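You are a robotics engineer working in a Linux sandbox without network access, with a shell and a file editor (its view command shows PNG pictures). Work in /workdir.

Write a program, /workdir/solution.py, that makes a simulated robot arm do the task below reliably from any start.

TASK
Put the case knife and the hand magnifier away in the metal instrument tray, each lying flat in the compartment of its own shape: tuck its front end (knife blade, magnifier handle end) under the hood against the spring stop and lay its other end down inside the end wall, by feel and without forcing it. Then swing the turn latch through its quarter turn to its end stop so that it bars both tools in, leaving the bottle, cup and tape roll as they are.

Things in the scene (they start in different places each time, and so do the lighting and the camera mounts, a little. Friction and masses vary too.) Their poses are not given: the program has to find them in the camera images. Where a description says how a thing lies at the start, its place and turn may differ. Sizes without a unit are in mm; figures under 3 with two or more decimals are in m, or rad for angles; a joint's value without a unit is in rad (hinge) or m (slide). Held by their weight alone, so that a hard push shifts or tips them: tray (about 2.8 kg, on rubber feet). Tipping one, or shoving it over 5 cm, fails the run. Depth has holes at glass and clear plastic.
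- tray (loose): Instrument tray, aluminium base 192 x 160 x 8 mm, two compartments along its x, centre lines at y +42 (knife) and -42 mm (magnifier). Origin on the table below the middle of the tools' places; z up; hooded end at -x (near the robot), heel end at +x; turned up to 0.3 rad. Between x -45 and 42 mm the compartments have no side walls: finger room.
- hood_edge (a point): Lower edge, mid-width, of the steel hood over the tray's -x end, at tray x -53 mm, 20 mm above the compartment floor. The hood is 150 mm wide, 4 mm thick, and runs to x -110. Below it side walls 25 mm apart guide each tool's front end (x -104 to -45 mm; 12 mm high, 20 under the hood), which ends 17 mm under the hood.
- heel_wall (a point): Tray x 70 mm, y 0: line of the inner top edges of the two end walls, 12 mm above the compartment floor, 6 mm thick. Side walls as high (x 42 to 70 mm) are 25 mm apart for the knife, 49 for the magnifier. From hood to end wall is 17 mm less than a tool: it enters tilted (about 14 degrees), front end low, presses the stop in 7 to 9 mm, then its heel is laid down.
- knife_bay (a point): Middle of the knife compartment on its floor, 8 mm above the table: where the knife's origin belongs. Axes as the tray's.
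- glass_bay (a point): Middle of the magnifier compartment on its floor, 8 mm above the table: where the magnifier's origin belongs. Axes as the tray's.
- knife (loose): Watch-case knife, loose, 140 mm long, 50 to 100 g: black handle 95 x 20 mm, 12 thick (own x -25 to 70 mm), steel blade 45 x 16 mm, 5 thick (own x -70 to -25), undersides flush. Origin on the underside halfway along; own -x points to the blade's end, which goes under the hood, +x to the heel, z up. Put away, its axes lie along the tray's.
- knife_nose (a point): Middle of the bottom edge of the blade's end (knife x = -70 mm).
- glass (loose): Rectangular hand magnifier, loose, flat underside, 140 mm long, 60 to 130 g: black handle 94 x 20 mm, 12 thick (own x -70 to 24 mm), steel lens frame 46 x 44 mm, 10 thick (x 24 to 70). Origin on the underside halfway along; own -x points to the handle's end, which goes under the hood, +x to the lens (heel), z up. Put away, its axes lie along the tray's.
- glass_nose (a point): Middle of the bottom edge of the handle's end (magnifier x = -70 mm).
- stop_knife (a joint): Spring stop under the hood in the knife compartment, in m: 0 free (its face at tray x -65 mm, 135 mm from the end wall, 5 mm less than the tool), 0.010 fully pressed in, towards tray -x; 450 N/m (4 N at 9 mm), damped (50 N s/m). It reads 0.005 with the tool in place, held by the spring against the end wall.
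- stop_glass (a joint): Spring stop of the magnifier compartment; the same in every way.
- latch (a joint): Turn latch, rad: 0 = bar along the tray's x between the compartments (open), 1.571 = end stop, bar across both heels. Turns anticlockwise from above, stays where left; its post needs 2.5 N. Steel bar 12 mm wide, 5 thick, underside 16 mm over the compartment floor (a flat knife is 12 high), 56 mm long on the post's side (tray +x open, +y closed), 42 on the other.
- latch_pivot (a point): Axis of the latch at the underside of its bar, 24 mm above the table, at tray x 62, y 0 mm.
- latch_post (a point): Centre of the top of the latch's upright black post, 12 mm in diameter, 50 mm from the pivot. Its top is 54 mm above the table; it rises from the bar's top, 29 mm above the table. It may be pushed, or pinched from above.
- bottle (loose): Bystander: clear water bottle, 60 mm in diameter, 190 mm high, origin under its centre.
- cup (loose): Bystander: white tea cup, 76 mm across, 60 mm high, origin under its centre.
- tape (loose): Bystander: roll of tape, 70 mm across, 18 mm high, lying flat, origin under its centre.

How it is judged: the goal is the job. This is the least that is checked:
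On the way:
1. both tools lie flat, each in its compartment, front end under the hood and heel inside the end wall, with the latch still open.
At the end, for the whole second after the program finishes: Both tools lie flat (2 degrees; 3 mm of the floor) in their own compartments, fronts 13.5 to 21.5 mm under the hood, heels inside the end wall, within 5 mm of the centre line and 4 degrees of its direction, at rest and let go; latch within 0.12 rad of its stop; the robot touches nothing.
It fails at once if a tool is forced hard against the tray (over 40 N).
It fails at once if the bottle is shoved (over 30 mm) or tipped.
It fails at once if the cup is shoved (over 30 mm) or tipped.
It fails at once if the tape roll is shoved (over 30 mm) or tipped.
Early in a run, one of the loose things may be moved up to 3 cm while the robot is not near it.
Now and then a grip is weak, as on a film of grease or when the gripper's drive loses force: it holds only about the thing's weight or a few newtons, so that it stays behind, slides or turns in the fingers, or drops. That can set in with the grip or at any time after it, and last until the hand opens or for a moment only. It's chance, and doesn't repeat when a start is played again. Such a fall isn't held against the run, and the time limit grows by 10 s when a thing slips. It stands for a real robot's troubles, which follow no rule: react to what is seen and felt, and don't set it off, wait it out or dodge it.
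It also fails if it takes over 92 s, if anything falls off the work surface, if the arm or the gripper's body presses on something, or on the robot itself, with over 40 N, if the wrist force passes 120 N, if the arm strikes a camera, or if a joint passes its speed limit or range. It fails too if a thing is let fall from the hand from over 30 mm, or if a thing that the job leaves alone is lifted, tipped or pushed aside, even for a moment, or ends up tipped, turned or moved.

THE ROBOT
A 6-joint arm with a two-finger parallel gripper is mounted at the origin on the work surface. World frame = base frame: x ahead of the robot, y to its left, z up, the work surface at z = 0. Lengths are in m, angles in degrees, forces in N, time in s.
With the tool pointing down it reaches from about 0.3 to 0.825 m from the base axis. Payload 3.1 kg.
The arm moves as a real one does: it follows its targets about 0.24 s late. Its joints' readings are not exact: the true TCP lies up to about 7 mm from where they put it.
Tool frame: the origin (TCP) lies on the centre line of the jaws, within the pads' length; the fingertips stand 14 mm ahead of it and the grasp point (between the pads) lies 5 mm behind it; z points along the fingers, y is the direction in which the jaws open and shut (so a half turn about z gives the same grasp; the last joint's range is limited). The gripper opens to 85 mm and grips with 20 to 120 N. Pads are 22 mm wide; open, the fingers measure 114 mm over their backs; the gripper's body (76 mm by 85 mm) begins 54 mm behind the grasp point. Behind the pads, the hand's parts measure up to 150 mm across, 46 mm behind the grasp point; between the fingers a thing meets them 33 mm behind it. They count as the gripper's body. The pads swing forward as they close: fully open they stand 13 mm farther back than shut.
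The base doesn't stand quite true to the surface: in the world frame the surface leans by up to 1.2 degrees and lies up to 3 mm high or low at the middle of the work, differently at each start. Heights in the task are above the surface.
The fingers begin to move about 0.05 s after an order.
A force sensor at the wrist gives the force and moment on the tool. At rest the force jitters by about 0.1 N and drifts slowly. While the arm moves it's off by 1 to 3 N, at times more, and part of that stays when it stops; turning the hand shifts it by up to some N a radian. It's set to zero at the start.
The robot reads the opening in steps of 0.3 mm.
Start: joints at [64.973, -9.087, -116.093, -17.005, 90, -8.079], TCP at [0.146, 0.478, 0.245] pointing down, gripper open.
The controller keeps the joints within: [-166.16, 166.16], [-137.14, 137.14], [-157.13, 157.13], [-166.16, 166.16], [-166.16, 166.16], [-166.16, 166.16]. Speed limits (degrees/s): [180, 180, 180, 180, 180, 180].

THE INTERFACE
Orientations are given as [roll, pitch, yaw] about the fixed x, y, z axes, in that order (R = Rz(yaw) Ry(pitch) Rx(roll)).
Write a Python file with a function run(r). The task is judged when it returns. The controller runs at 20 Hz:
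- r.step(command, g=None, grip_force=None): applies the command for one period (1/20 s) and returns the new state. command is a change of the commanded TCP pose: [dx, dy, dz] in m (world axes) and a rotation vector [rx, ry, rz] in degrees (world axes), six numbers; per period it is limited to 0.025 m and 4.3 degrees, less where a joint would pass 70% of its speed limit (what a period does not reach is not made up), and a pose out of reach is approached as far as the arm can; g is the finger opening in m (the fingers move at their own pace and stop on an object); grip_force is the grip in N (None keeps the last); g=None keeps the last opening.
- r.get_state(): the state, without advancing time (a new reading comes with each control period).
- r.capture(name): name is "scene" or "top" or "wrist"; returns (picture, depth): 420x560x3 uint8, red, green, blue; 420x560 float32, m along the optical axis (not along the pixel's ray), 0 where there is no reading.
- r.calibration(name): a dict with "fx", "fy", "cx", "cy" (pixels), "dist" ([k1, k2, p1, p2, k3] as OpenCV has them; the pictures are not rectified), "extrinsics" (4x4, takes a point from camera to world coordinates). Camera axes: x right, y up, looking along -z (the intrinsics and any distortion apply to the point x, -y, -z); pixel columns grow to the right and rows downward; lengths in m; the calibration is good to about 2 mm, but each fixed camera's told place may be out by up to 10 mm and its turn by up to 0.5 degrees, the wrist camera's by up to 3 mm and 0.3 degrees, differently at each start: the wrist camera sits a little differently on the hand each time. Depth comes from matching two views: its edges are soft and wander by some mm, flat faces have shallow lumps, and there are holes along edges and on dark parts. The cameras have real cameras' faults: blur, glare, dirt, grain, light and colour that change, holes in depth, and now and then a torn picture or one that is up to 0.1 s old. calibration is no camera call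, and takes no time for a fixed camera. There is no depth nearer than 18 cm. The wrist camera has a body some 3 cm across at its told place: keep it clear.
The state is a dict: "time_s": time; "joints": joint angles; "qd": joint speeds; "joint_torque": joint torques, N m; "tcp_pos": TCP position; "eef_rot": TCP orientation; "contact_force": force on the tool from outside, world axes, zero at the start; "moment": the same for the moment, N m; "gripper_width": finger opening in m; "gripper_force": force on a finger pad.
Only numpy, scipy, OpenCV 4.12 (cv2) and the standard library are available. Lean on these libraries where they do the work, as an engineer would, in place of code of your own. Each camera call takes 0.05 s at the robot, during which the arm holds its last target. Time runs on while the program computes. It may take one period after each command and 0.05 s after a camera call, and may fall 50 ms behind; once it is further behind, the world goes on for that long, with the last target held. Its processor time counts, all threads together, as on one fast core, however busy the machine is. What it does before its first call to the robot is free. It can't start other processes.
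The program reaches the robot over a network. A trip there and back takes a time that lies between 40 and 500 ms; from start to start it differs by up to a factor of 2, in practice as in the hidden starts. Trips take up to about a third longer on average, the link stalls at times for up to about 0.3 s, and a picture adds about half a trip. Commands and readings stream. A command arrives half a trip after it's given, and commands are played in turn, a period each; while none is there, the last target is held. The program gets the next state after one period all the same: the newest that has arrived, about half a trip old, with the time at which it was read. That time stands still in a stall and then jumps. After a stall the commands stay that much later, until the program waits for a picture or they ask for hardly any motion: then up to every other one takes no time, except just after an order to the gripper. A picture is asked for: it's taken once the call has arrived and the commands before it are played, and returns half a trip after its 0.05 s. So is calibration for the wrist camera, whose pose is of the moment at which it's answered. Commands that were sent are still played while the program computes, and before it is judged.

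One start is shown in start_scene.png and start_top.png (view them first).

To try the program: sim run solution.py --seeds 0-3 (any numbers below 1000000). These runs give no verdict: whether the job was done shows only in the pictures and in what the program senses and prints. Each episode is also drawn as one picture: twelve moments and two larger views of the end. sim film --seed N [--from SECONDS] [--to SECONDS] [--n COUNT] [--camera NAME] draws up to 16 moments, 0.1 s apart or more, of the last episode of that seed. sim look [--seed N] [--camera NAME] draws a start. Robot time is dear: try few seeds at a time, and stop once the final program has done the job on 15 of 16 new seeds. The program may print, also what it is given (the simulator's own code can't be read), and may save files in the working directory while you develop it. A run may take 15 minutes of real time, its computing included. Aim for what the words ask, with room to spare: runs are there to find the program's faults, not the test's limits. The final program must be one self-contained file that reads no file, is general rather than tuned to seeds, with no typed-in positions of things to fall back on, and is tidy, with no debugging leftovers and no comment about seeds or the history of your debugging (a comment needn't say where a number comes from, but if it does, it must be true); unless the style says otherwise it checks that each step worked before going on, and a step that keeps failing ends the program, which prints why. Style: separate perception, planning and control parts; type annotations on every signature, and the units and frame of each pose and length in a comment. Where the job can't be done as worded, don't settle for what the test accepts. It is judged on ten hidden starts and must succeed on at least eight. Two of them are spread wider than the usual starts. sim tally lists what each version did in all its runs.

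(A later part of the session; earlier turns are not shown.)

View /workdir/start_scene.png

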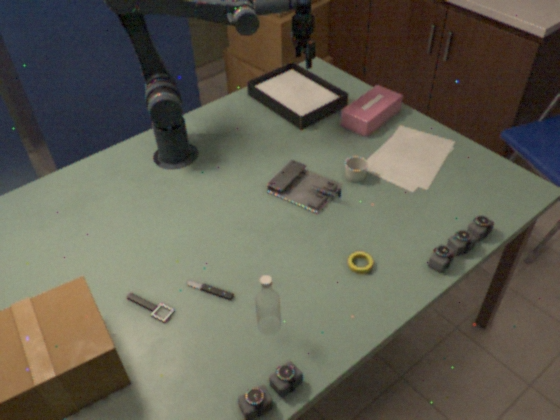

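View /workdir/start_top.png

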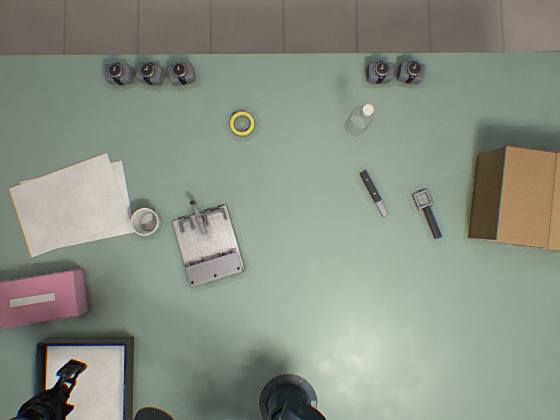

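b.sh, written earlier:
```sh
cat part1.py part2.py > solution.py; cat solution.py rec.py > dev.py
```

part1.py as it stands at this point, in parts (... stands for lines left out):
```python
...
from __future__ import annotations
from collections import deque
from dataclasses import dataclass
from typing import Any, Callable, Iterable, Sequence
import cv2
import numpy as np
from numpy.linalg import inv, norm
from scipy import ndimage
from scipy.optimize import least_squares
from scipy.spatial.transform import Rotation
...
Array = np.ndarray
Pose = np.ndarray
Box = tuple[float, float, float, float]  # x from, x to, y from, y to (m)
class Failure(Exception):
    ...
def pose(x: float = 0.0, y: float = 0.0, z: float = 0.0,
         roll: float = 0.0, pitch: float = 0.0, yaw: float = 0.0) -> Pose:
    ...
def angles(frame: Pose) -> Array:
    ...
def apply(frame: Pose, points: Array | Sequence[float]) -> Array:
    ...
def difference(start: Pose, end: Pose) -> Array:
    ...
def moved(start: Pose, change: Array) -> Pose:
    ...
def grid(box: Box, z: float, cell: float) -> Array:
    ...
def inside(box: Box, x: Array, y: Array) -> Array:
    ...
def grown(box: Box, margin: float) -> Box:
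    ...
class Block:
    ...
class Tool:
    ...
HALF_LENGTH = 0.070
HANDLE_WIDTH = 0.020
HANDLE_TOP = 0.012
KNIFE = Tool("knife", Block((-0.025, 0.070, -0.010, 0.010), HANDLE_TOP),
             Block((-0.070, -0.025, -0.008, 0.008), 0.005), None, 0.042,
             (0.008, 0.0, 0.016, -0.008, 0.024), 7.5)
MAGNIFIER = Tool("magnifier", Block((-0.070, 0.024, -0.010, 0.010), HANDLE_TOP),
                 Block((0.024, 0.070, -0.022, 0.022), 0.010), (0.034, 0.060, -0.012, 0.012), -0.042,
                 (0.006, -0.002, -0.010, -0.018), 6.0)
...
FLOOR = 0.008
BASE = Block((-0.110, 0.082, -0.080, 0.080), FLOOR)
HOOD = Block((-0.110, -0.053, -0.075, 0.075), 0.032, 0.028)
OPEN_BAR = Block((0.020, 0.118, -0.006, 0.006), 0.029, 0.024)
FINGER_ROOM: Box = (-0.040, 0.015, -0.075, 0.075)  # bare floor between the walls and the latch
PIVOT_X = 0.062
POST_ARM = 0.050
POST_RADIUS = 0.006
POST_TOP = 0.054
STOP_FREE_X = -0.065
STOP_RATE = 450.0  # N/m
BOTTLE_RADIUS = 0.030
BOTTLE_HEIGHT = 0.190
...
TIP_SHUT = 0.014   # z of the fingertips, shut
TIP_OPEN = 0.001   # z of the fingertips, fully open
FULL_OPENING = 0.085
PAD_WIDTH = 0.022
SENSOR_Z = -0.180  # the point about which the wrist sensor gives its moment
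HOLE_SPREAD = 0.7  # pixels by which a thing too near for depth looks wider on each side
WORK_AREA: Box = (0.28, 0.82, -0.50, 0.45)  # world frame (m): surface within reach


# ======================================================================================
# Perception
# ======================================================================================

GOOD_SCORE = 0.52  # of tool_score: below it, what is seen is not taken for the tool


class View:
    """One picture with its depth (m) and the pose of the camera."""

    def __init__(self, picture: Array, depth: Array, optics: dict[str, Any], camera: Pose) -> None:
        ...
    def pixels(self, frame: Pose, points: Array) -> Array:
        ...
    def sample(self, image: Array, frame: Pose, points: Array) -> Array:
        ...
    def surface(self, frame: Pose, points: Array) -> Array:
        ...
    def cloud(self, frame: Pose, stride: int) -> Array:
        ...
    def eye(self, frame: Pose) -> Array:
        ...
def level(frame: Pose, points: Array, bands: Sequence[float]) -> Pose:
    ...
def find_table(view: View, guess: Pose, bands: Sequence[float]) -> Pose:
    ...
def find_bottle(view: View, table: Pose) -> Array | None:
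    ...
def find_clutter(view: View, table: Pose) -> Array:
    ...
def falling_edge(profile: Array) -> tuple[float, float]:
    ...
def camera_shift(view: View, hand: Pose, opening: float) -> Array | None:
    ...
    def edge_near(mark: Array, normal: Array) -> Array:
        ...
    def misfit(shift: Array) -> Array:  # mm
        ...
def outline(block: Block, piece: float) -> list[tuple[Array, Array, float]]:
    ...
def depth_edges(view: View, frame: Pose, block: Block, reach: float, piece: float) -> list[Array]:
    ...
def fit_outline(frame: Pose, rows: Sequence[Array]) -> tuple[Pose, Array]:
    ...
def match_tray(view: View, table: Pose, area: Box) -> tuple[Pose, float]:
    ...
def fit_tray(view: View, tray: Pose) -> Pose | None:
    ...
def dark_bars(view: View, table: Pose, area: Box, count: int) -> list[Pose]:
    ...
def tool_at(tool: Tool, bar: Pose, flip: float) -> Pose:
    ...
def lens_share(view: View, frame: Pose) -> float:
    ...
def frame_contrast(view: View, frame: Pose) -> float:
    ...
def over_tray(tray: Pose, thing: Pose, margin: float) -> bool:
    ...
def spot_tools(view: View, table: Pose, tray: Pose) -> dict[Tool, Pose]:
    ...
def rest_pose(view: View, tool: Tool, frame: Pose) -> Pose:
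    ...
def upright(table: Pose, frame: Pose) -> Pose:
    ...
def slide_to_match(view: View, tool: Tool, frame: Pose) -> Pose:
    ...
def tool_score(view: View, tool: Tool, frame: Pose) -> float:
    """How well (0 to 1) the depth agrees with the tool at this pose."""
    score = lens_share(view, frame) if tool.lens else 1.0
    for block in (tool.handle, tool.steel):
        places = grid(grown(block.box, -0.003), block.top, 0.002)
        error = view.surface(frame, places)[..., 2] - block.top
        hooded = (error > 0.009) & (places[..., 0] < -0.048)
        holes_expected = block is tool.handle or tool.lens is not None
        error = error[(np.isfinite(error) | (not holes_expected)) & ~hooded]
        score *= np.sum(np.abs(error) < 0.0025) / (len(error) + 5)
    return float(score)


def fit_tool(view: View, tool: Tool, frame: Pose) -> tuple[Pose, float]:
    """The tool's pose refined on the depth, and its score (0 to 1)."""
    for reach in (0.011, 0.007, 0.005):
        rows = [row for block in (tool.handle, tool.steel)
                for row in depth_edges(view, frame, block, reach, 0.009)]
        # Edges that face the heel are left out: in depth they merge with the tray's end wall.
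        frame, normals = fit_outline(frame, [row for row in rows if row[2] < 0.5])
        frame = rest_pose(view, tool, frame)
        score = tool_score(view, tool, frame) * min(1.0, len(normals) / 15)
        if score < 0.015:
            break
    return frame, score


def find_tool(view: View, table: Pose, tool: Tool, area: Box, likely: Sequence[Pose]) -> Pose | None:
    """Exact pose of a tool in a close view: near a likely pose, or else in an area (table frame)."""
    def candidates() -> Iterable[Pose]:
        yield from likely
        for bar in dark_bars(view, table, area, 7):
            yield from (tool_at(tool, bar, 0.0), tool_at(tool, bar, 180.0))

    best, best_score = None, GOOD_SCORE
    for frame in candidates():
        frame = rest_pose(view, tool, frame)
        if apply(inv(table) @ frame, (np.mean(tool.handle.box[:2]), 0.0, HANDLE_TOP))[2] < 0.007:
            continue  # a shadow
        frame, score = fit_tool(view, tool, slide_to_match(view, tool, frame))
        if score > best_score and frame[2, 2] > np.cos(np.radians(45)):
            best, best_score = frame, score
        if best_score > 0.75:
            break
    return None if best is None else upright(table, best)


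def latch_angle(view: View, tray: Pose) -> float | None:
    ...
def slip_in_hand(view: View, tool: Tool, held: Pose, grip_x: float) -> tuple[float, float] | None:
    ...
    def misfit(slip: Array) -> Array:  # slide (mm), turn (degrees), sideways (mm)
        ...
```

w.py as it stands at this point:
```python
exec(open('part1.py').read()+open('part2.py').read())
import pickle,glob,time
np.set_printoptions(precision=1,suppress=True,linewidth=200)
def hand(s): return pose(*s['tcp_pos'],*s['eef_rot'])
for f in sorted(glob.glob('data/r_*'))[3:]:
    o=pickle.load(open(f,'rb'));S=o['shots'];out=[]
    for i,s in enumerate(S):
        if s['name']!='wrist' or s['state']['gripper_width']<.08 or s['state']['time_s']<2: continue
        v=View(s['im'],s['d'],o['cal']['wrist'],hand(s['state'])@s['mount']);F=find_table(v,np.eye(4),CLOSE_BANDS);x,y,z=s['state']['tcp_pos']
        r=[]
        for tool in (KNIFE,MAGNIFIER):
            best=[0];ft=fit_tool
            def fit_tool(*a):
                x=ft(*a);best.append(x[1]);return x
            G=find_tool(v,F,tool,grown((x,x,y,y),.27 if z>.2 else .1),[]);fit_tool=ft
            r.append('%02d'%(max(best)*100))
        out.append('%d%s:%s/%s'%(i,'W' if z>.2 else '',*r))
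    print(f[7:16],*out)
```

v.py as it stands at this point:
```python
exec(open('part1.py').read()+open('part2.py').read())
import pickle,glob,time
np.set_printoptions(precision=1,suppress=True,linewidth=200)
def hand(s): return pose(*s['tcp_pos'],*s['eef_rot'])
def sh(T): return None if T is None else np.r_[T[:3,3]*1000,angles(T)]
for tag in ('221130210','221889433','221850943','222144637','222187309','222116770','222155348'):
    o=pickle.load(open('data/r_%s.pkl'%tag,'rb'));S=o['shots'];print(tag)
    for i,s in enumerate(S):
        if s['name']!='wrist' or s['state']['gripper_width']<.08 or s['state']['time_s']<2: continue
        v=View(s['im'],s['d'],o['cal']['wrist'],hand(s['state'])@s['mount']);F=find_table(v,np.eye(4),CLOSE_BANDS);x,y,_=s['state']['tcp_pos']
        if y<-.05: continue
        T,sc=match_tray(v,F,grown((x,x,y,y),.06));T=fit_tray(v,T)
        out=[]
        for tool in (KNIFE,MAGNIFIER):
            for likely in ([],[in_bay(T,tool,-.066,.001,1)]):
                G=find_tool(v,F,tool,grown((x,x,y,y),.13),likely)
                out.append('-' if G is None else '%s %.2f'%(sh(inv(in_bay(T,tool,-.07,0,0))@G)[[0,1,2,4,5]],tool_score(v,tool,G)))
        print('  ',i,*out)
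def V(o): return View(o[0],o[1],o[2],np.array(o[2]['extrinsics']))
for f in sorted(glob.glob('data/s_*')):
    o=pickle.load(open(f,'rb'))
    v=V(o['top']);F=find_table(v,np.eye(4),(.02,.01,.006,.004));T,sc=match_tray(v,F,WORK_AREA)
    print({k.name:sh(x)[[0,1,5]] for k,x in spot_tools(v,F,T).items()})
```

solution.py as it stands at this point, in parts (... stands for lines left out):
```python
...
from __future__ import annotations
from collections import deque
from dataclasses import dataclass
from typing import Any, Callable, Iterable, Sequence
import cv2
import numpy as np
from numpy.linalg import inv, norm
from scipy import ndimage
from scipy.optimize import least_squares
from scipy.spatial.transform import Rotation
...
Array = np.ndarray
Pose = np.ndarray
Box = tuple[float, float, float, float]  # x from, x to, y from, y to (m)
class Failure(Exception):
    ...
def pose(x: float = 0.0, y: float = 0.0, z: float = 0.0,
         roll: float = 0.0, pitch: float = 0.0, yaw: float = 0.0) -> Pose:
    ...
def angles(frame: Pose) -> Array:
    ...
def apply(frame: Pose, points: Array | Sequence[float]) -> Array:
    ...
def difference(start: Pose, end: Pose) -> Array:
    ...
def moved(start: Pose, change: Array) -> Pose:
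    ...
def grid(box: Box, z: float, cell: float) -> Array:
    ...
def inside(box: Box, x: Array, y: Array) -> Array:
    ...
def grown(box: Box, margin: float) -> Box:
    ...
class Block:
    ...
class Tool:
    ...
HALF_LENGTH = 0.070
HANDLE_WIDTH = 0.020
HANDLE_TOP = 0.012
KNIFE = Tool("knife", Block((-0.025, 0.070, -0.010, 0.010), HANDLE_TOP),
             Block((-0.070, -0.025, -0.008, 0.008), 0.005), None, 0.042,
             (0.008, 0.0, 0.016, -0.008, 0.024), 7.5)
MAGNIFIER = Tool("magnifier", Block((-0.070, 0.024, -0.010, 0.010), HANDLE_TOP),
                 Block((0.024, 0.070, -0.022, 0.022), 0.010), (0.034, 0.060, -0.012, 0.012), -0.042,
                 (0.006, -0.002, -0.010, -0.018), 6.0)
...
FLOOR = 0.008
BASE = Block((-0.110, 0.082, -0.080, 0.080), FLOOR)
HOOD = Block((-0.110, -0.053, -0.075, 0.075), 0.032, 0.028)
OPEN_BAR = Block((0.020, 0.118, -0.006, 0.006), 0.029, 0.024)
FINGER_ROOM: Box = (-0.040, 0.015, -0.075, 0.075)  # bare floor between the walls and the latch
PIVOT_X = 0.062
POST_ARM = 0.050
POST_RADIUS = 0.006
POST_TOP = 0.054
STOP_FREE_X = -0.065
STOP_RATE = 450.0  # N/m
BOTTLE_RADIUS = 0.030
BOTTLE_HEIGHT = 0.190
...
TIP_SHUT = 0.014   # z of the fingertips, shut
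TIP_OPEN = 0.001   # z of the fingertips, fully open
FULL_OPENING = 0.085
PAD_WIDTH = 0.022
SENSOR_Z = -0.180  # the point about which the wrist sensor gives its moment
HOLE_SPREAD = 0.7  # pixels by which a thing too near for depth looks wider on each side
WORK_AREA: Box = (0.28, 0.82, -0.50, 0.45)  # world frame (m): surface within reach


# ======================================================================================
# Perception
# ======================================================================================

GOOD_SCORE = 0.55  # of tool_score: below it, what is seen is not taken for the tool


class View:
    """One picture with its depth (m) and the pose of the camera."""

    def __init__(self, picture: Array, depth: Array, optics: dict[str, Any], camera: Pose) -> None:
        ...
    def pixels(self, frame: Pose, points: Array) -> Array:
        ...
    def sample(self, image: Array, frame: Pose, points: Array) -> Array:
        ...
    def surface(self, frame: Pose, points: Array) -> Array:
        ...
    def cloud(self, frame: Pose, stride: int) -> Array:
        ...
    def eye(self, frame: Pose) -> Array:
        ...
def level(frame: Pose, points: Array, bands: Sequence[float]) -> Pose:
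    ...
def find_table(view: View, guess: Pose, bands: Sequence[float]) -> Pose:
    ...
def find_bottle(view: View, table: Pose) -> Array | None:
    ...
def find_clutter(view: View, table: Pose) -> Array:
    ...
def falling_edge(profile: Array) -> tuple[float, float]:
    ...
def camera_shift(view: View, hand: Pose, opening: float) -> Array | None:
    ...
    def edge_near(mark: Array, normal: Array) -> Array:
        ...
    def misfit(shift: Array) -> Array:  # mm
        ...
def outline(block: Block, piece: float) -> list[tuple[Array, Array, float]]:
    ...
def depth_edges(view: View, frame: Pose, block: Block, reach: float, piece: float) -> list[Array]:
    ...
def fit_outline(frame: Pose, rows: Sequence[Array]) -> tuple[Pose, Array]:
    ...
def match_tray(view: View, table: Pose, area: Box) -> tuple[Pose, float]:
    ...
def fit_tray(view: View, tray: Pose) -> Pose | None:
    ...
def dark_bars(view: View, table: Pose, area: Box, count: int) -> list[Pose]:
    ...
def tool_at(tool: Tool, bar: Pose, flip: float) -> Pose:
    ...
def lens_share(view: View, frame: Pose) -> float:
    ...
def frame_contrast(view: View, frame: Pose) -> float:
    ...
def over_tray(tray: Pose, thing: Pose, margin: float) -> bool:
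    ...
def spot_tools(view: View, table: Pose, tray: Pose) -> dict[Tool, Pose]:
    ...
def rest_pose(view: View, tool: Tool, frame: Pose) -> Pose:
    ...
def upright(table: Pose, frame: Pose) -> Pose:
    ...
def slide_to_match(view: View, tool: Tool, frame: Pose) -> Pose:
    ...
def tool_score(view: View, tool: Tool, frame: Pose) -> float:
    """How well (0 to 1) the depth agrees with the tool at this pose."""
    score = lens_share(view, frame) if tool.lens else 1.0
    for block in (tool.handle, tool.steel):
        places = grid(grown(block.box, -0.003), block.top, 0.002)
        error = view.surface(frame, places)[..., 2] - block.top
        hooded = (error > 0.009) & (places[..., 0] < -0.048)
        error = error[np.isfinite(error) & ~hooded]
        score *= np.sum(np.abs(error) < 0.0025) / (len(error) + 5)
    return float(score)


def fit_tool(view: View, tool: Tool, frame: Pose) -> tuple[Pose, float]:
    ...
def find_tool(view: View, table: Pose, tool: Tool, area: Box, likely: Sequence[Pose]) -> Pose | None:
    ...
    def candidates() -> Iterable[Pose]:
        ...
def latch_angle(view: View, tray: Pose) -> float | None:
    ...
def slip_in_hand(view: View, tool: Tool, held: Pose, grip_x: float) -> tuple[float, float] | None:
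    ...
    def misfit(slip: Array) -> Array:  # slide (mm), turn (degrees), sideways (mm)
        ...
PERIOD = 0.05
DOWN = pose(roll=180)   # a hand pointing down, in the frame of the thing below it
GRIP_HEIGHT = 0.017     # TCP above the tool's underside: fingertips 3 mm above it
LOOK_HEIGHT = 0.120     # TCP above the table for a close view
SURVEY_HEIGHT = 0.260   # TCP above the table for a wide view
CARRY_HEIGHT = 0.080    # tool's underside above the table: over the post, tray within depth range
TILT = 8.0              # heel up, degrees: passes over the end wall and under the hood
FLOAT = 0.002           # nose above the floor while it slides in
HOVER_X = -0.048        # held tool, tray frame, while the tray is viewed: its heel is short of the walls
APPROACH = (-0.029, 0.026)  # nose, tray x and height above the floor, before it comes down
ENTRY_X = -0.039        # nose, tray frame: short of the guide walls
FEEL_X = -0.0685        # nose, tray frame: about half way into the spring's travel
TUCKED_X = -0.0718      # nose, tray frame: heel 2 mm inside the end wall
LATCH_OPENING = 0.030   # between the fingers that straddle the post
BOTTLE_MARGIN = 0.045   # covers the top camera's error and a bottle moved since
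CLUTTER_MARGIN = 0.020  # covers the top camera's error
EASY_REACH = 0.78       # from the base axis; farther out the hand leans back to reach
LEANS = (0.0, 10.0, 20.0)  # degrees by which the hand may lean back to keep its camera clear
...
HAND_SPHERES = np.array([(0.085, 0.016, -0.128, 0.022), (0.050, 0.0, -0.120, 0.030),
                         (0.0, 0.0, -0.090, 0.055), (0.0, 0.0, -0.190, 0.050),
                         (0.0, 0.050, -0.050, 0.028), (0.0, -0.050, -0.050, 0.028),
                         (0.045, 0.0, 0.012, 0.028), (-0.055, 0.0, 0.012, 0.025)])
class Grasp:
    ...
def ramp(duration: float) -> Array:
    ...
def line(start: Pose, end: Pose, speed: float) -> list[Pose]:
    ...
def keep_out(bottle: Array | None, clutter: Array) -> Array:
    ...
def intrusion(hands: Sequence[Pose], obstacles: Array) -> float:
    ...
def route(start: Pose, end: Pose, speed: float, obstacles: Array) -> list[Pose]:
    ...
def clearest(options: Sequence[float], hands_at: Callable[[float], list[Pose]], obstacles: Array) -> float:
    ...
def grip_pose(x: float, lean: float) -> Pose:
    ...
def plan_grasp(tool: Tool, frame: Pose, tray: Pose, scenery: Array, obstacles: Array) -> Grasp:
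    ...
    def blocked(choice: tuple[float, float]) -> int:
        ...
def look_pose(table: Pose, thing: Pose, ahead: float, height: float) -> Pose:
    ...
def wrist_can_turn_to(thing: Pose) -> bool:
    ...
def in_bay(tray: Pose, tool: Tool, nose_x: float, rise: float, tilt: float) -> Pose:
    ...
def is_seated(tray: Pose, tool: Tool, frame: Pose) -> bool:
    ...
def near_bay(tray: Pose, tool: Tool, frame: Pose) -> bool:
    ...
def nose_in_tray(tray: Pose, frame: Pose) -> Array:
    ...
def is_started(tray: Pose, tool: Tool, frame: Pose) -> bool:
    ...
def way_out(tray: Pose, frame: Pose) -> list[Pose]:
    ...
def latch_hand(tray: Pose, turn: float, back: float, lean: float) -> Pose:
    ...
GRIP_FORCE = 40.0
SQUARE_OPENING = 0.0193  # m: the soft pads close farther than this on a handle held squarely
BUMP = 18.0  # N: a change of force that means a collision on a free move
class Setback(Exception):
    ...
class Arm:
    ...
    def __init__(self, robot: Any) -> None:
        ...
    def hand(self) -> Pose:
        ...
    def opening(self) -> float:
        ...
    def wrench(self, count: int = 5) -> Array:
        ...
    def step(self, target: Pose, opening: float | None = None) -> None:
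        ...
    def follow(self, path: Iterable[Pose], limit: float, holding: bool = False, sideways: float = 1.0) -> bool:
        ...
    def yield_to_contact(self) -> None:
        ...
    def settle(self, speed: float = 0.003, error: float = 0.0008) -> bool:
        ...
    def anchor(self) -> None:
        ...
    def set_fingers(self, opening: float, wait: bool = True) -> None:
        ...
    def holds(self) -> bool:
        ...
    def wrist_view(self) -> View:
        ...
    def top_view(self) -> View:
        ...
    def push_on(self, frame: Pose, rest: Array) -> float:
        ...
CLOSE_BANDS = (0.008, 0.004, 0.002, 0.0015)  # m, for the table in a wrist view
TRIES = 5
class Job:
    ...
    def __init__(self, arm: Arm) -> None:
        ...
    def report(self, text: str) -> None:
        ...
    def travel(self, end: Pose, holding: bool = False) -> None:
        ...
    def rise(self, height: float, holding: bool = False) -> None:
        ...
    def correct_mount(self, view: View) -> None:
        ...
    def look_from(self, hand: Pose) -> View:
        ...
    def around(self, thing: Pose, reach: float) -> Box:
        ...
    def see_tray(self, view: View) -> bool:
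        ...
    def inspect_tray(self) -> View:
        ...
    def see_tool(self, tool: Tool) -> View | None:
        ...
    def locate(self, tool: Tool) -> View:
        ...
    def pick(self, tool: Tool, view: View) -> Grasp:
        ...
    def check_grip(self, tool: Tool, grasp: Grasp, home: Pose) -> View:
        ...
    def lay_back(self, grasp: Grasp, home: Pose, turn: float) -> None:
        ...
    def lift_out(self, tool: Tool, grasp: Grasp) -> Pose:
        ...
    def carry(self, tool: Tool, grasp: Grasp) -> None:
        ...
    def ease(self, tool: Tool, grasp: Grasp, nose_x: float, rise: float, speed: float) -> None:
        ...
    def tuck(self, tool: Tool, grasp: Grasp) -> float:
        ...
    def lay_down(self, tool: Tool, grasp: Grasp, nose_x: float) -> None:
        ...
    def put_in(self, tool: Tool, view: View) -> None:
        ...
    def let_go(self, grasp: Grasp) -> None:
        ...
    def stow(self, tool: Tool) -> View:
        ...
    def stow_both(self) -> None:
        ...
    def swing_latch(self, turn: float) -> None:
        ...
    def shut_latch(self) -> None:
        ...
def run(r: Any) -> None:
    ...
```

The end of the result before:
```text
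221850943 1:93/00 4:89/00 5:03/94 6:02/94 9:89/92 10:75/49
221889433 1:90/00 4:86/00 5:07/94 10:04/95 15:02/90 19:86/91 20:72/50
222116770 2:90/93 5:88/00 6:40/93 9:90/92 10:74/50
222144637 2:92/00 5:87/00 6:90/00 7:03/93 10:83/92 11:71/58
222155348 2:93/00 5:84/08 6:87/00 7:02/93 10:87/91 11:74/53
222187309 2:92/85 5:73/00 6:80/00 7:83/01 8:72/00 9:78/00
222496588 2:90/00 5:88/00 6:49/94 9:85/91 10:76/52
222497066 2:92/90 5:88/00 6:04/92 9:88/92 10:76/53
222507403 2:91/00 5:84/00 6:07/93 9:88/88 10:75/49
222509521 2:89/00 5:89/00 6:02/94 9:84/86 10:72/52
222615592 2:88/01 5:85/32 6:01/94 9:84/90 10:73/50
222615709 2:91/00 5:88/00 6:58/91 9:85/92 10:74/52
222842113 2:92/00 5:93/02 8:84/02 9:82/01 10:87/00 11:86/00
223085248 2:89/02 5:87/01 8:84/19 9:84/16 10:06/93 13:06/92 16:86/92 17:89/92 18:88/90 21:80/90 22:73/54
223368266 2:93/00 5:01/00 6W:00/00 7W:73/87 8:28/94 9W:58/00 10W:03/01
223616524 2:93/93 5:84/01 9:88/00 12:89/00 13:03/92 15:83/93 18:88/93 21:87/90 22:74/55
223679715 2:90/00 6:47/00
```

```bash
cd /workdir; python3 - <<'E'
def rep(a,b):
    global s
    assert s.count(a)==1,(s.count(a),a)
    s=s.replace(a,b)
s=open('part1.py').read()
rep('''        holes_expected = block is tool.handle or tool.lens is not None
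        error = error[(np.isfinite(error) | (not holes_expected)) & ~hooded]
        score *= np.sum(np.abs(error) < 0.0025) / (len(error) + 5)
''','''        error = error[np.isfinite(error) & ~hooded]
        score *= np.sum(np.abs(error) < 0.0025) / (len(error) + 5)
''')
rep('''def find_tool(''','''def has_lens(view: View, tool: Tool, frame: Pose) -> bool:
    """Whether the handle of a tool at this pose has the magnifier's lens at either end."""
    bar = frame @ pose(x=np.mean(tool.handle.box[:2]))
    frames = (slide_to_match(view, MAGNIFIER, tool_at(MAGNIFIER, bar, flip)) for flip in (0.0, 180.0))
    return any(tool_score(view, MAGNIFIER, rest_pose(view, MAGNIFIER, frame)) > GOOD_SCORE for frame in frames)


def find_tool(''')
rep("        if score > best_score and frame[2, 2] > np.cos(np.radians(45)):\n","""        if score > best_score and frame[2, 2] > np.cos(np.radians(45)) \\
                and (tool.lens or not has_lens(view, tool, frame)):
""")
rep("GOOD_SCORE = 0.52","GOOD_SCORE = 0.55")
open('part1.py','w').write(s)
s=open('w.py').read()
rep("r.append('%02d'%(max(best)*100))","r.append('%02d%s'%(max(best)*100,'-' if G is None else '+'))")
open('w.py','w').write(s)
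E
OMP_NUM_THREADS=1 python3 w.py
```

```text
221850943 1:93+/00- 4:89+/00- 5:11-/94+ 6:04-/94+ 9:89+/92+ 10:76+/49-
221889433 1:90+/00- 4:86+/00- 5:07-/94+ 10:04-/95+ 15:15-/90+ 19:86+/91+ 20:72+/50-
222116770 2:91+/93+ 5:90+/00- 6:40-/93+ 9:91+/92+ 10:74+/50-
222144637 2:92+/00- 5:88+/00- 6:90+/00- 7:15-/93+ 10:87+/92+ 11:71+/58+
222155348 2:93+/00- 5:85+/08- 6:87+/00- 7:05-/93+ 10:87+/91+ 11:74+/53-
222187309 2:92+/85+ 5:83+/00- 6:89+/00- 7:87+/01- 8:86+/00- 9:87+/00-
222496588 2:90+/00- 5:89+/00- 6:49-/94+ 9:85+/91+ 10:76+/52-
222497066 2:93+/90+ 5:88+/00- 6:20-/92+ 9:88+/92+ 10:76+/53-
222507403 2:91+/00- 5:84+/00- 6:07-/93+ 9:88+/88+ 10:76+/49-
222509521 2:89+/00- 5:89+/00- 6:02-/94+ 9:85+/86+ 10:72+/52-
222615592 2:88+/01- 5:85+/32- 6:01-/94+ 9:84+/90+ 10:74+/50-
222615709 2:91+/00- 5:89+/00- 6:58+/91+ 9:88+/92+ 10:75+/52-
222842113 2:92+/00- 5:93+/02- 8:85+/02- 9:83+/01- 10:88+/00- 11:86+/00-
223085248 2:89+/02- 5:89+/01- 8:84+/19- 9:85+/16- 10:08-/93+ 13:08-/92+ 16:86+/92+ 17:89+/92+ 18:88+/90+ 21:82+/90+ 22:74+/54-
223368266 2:93+/00- 5:01-/00- 6W:00-/00- 7W:73+/87+ 8:28-/94+ 9W:58-/00- 10W:03-/01-
223616524 2:93+/93+ 5:84+/01- 9:88+/00- 12:89+/00- 13:07-/92+ 15:83+/93+ 18:88+/93+ 21:88+/90+ 22:74+/55+
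223679715 2:90+/00- 6:47-/00-
```

```bash
cd /workdir; cat > w2.py <<'E'
exec(open('part1.py').read()+open('part2.py').read())
import pickle,glob,time
np.set_printoptions(precision=1,suppress=True,linewidth=200)
def hand(s): return pose(*s['tcp_pos'],*s['eef_rot'])
def sh(T): return None if T is None else np.r_[T[:3,3]*1000,angles(T)]
for tag,i in (('222615709',6),('223368266',7)):
    o=pickle.load(open('data/r_%s.pkl'%tag,'rb'));s=o['shots'][i]
    v=View(s['im'],s['d'],o['cal']['wrist'],hand(s['state'])@s['mount']);F=find_table(v,np.eye(4),CLOSE_BANDS);x,y,z=s['state']['tcp_pos']
    for tool in (KNIFE,MAGNIFIER): print(sh(find_tool(v,F,tool,grown((x,x,y,y),.27 if z>.2 else .1),[])))
E
python3 w2.py
```

```text
[ 518.5 -121.8   -3.    -0.7   -0.7 -146.6]
[ 480.9 -147.9   -2.4    0.6    0.8   21.2]
[ 502.7 -346.9   -2.5    0.4   -1.9  145.4]
[ 464.3 -319.5   -0.4   -0.5   -0.2  -23. ]
```

```bash
cd /workdir; cat > w3.py <<'E'
src=open('part1.py').read()+open('part2.py').read()
exec(src.replace("            break\n    return frame, score","            break\n    if score>.35: LOG.append('%s%02d/%d/%d'%(tool.name[0],score*100,len(normals),len([r for r in rows if r[2]<.5])))\n    return frame, score"))
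import pickle,glob,time
def hand(s): return pose(*s['tcp_pos'],*s['eef_rot'])
for f in sorted(glob.glob('data/r_*'))[3:]:
    o=pickle.load(open(f,'rb'));S=o['shots'];LOG=[]
    for i,s in enumerate(S):
        if s['name']!='wrist' or s['state']['gripper_width']<.08 or s['state']['time_s']<2: continue
        v=View(s['im'],s['d'],o['cal']['wrist'],hand(s['state'])@s['mount']);F=find_table(v,np.eye(4),CLOSE_BANDS);x,y,z=s['state']['tcp_pos']
        LOG.append('|%d'%i)
        for tool in (KNIFE,MAGNIFIER): find_tool(v,F,tool,grown((x,x,y,y),.27 if z>.2 else .1),[])
    print(f[7:16],*LOG)
E
OMP_NUM_THREADS=1 python3 w3.py
```

```text
221850943 |1 k93/31/31 |4 k89/20/20 |5 m94/32/32 |6 m94/32/32 |9 k89/19/20 m92/18/19 |10 k76/19/19 m49/19/20
221889433 |1 k90/31/31 |4 k86/20/20 |5 m94/32/32 |10 m95/32/32 |15 m90/31/32 |19 k86/20/20 m91/18/20 |20 k72/20/20 m50/19/19
222116770 |2 k91/30/31 m93/31/32 |5 k90/20/20 |6 k40/7/10 m93/31/32 |9 k91/20/20 m92/20/20 |10 k74/20/20 m50/21/21
222144637 |2 k92/31/31 |5 k88/19/20 |6 k90/19/26 |7 m93/32/32 |10 k87/20/26 m92/21/21 |11 k71/20/22 m58/21/21
222155348 |2 k93/30/31 |5 k85/20/20 |6 k87/20/21 |7 m93/32/32 |10 k87/20/21 m91/19/20 |11 k74/20/20 m53/19/20
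222187309 |2 k92/31/31 m85/24/24 |5 k83/19/19 |6 k89/19/19 |7 k87/20/20 |8 k86/21/22 |9 k87/23/24
222496588 |2 k90/30/31 |5 k89/19/19 |6 k49/9/16 m94/31/32 |9 k85/18/19 m91/19/20 |10 k76/19/19 m52/18/19
222497066 |2 k93/31/31 m90/29/32 |5 k88/20/20 |6 m92/31/32 |9 k88/19/19 m92/18/19 |10 k76/19/19 m53/17/19
222507403 |2 k91/29/31 |5 k84/20/20 |6 m93/32/32 |9 k88/20/20 m88/20/20 |10 k76/20/20 m49/19/21
222509521 |2 k89/30/31 |5 k89/19/20 |6 m94/32/32 |9 k85/19/20 m86/20/20 |10 k72/20/20 m52/19/20
222615592 |2 k88/30/31 |5 k85/20/20 |6 m94/30/31 |9 k84/20/20 m90/21/21 |10 k74/19/19 m50/19/21
222615709 |2 k91/31/31 |5 k89/20/20 |6 k58/9/17 m91/30/32 |9 k88/20/20 m92/20/21 |10 k75/20/20 m52/20/20
222842113 |2 k92/29/31 |5 k93/27/27 |8 k85/22/22 |9 k83/21/22 |10 k88/23/23 |11 k86/23/23
223085248 |2 k89/31/31 |5 k89/30/31 |8 k84/26/26 |9 k85/20/20 |10 m93/31/32 |13 m92/32/32 |16 k86/21/21 m92/32/32 |17 k89/20/20 m92/32/32 |18 k88/21/21 m90/32/32 |21 k82/20/20 m90/19/20 |22 k74/20/20 m54/20/20
223368266 |2 k93/30/31 |5 |6 |7 k73/9/14 m87/26/32 |8 m94/30/31 |9 k58/5/5 |10
223616524 |2 k93/30/31 m93/28/30 |5 k84/31/31 |9 k88/30/30 |12 k89/20/20 |13 m92/31/32 |15 k83/11/14 m93/28/32 |18 k58/15/16 k88/21/21 m93/31/32 |21 k88/20/21 m90/19/20 |22 k74/18/20 m55/18/19
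223679715 |2 k90/31/31 |6 k47/21/22
```

```bash
cd /workdir; python3 - <<'E'
def rep(a,b):
    global s
    assert s.count(a)==1,(s.count(a),a)
    s=s.replace(a,b)
s=open('part1.py').read()
a=s.index('def has_lens(');b=s.index('def find_tool(');s=s[:a]+s[b:]
rep(""" \\
                and (tool.lens or not has_lens(view, tool, frame)):""",":")
rep("len(normals) / 8)","len(normals) / 15)")
rep("if score < 0.03:","if score < 0.015:")
open('part1.py','w').write(s)
E
sh b.sh
t(){ (cat dev.py; echo "PLAN=$2"; cat inj.py) > dev_$1.py; sim run dev_$1.py --seeds $1 > o_$1.txt; }
t 20 "{'knife':['view'],'magnifier':['wall']}";  t 23 "{'knife':['view'],'magnifier':['view']}"; t 24 "{'knife':['wall','askew']}"; cat o_20.txt o_23.txt o_24.txt | grep -v -e printed -e "fit_tray \[" -e shifts
```

```text
seed 20: ran (25.99 s, 3.23 s of it while the program computed)
  peaks (forces smoothed over 0.04 s; joint_speed as a share of its limit): {'wrist_N': 4.13, 'joint_speed': 0.47}
            4.9 find_tool ('knife', [536.5, -162.6, -2.0, -0.5, 0.5, 38.0], 0.93)
      4.9 s  taking the knife
            9.1 slip_in_hand -0.1 mm 0.5 deg
           11.8 slip_in_hand -0.4 mm -0.3 deg
          INJECT knife view
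     12.8 s  knife: the tool left the fingers
           14.2 find_tool ('knife', None, False)
     14.2 s  searching for the knife
           16.4 find_tool ('knife', None, False)
     16.4 s  searching for the knife
           19.0 find_tool ('knife', None, False)
     19.0 s  searching for the knife
           21.1 find_tool ('knife', None, False)
     21.1 s  searching for the knife
           24.2 find_tool ('knife', None, False)
    stopped: the knife cannot be found lying the right way up
    log 224139440 end 24.6667
seed 20 drawn, picture: /workdir/pics/film_36_20.png
1 run
seed 23: ran (66.77 s, 2.33 s of it while the program computed)
  peaks (forces smoothed over 0.04 s; joint_speed as a share of its limit): {'wrist_N': 11.47, 'joint_speed': 0.55}
                clearest -0.03 0.0
            5.3 find_tool ('knife', [632.4, -294.2, 1.1, -0.6, 0.3, 4.8], 0.93)
      5.3 s  taking the knife
                clearest 20.0 0.004
            9.7 slip_in_hand 0.6 mm 6.9 deg
           14.2 slip_in_hand 0.2 mm 3.7 deg
          INJECT knife view
     15.3 s  knife: the tool left the fingers
           17.2 find_tool ('knife', [570.3, 59.8, 23.8, -0.8, 15.0, -9.7], 0.94)
                seat knife [-29.3, -9.2, 17.9, -0.0, 14.8, 3.6]
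     17.2 s  taking the knife
           20.9 slip_in_hand -0.2 mm 0.5 deg
           22.4 slip_in_hand 0.1 mm -0.3 deg
           26.3 push_on (4.5, array([1.8, 0.1, 0. ]))
           27.0 push_on (7.0, array([3. , 0.3, 0.2]))
           27.0 tuck -0.6
           31.1 latch_angle 0.1
           31.1 find_tool ('knife', [600.4, 62.0, 5.8, -0.8, -0.1, -13.5], 0.9)
                seat knife [0.1, -0.1, 0.1, -0.0, -0.3, -0.5]
     31.1 s  the knife is seated
           32.9 find_tool ('magnifier', [518.5, -136.7, -0.4, -0.7, 0.2, -3.0], 0.95)
     32.9 s  taking the magnifier
           36.8 slip_in_hand 0.1 mm -2.3 deg
           38.5 slip_in_hand 0.1 mm -1.8 deg
          INJECT magnifier view
     39.4 s  magnifier: the tool left the fingers
           40.8 find_tool ('magnifier', [555.4, -3.6, 24.2, -0.8, 14.8, -17.4], 0.95)
                seat magnifier [-28.9, 9.4, 17.8, -0.0, 14.8, -4.3]
     40.8 s  taking the magnifier
           44.6 slip_in_hand 0.1 mm -2.0 deg
           46.0 slip_in_hand 0.1 mm -3.5 deg
           49.8 push_on (5.6, array([ 2.6, -0.8,  0.2]))
           50.5 push_on (8.0, array([ 3.7, -0.7,  0.4]))
           50.5 tuck -0.8
           55.3 latch_angle -0.1
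           55.3 find_tool ('magnifier', [581.7, -19.0, 7.0, -0.8, 0.1, -12.7], 0.91)
                seat magnifier [0.2, 0.7, 0.2, -0.0, -0.1, 0.4]
     55.3 s  the magnifier is seated
                seat knife [0.0, 0.2, 0.3, 0.3, 0.1, 0.0]
           65.2 latch_angle 90.0
     65.2 s  the latch is shut
    log 224319489 end 65.4
seed 23 drawn, picture: /workdir/pics/film_37_23.png
1 run
seed 24: ran (69.68 s, 2.02 s of it while the program computed)
  peaks (forces smoothed over 0.04 s; joint_speed as a share of its limit): {'wrist_N': 13.45, 'joint_speed': 0.37}
            5.2 find_tool ('knife', [644.4, -358.6, -11.5, 1.3, -0.1, -12.1], 0.94)
      5.2 s  taking the knife
            9.1 slip_in_hand -1.0 mm -2.3 deg
           13.3 slip_in_hand -1.0 mm -1.5 deg
          INJECT knife wall
     17.8 s  knife: the tool left the fingers
           19.8 latch_angle 5.8
           19.8 find_tool ('knife', [608.1, 58.4, 10.2, 1.0, -5.6, 1.1], 0.86)
                seat knife [6.8, 0.4, 6.4, -0.0, -5.4, 0.4]
     19.8 s  taking the knife
          INJECT knife askew
    opening 0.019110000000000002
           26.4 push_on (15.9, array([ 7.4, -0.3,  0.6]))
     26.6 s  knife: the spring stop was not felt to give as it should
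           28.6 latch_angle 6.1
           28.6 find_tool ('knife', [608.2, 56.8, 10.5, 1.0, -5.5, 1.1], 0.88)
                seat knife [6.4, -1.2, 6.7, 0.0, -5.3, 0.5]
     28.6 s  taking the knife
           35.0 push_on (5.7, array([ 2.5, -0. , -0.6]))
           35.6 push_on (7.3, array([ 3.3, -0.1, -0.9]))
           35.6 tuck -1.6
           39.7 latch_angle 6.0
           39.7 find_tool ('knife', [603.2, 58.2, 4.0, 1.0, -0.4, 0.5], 0.88)
                seat knife [1.5, 0.2, 0.3, -0.0, -0.3, -0.2]
     39.7 s  the knife is seated
           42.7 find_tool ('magnifier', [480.8, -233.7, -10.6, 1.2, 0.1, -23.4], 0.94)
     42.7 s  taking the magnifier
           46.7 slip_in_hand -0.3 mm -2.6 deg
           48.9 slip_in_hand -0.4 mm -2.3 deg
           53.3 push_on (6.0, array([ 3. , -0.3, -0.1]))
           54.0 push_on (8.0, array([ 3.9, -0.1,  0.2]))
           54.0 tuck -1.3
           58.2 latch_angle 6.5
           58.2 find_tool ('magnifier', [603.8, -25.6, 2.5, 1.0, 0.2, 0.7], 0.93)
                seat magnifier [1.2, 0.3, 0.2, 0.0, 0.3, 0.1]
     58.2 s  the magnifier is seated
                seat knife [1.9, 0.7, 0.3, 2.5, -0.3, 0.1]
           68.2 latch_angle 90.1
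     68.2 s  the latch is shut
    log 224515347 end 68.35
seed 24 drawn, picture: /workdir/pics/film_38_24.png
1 run
```

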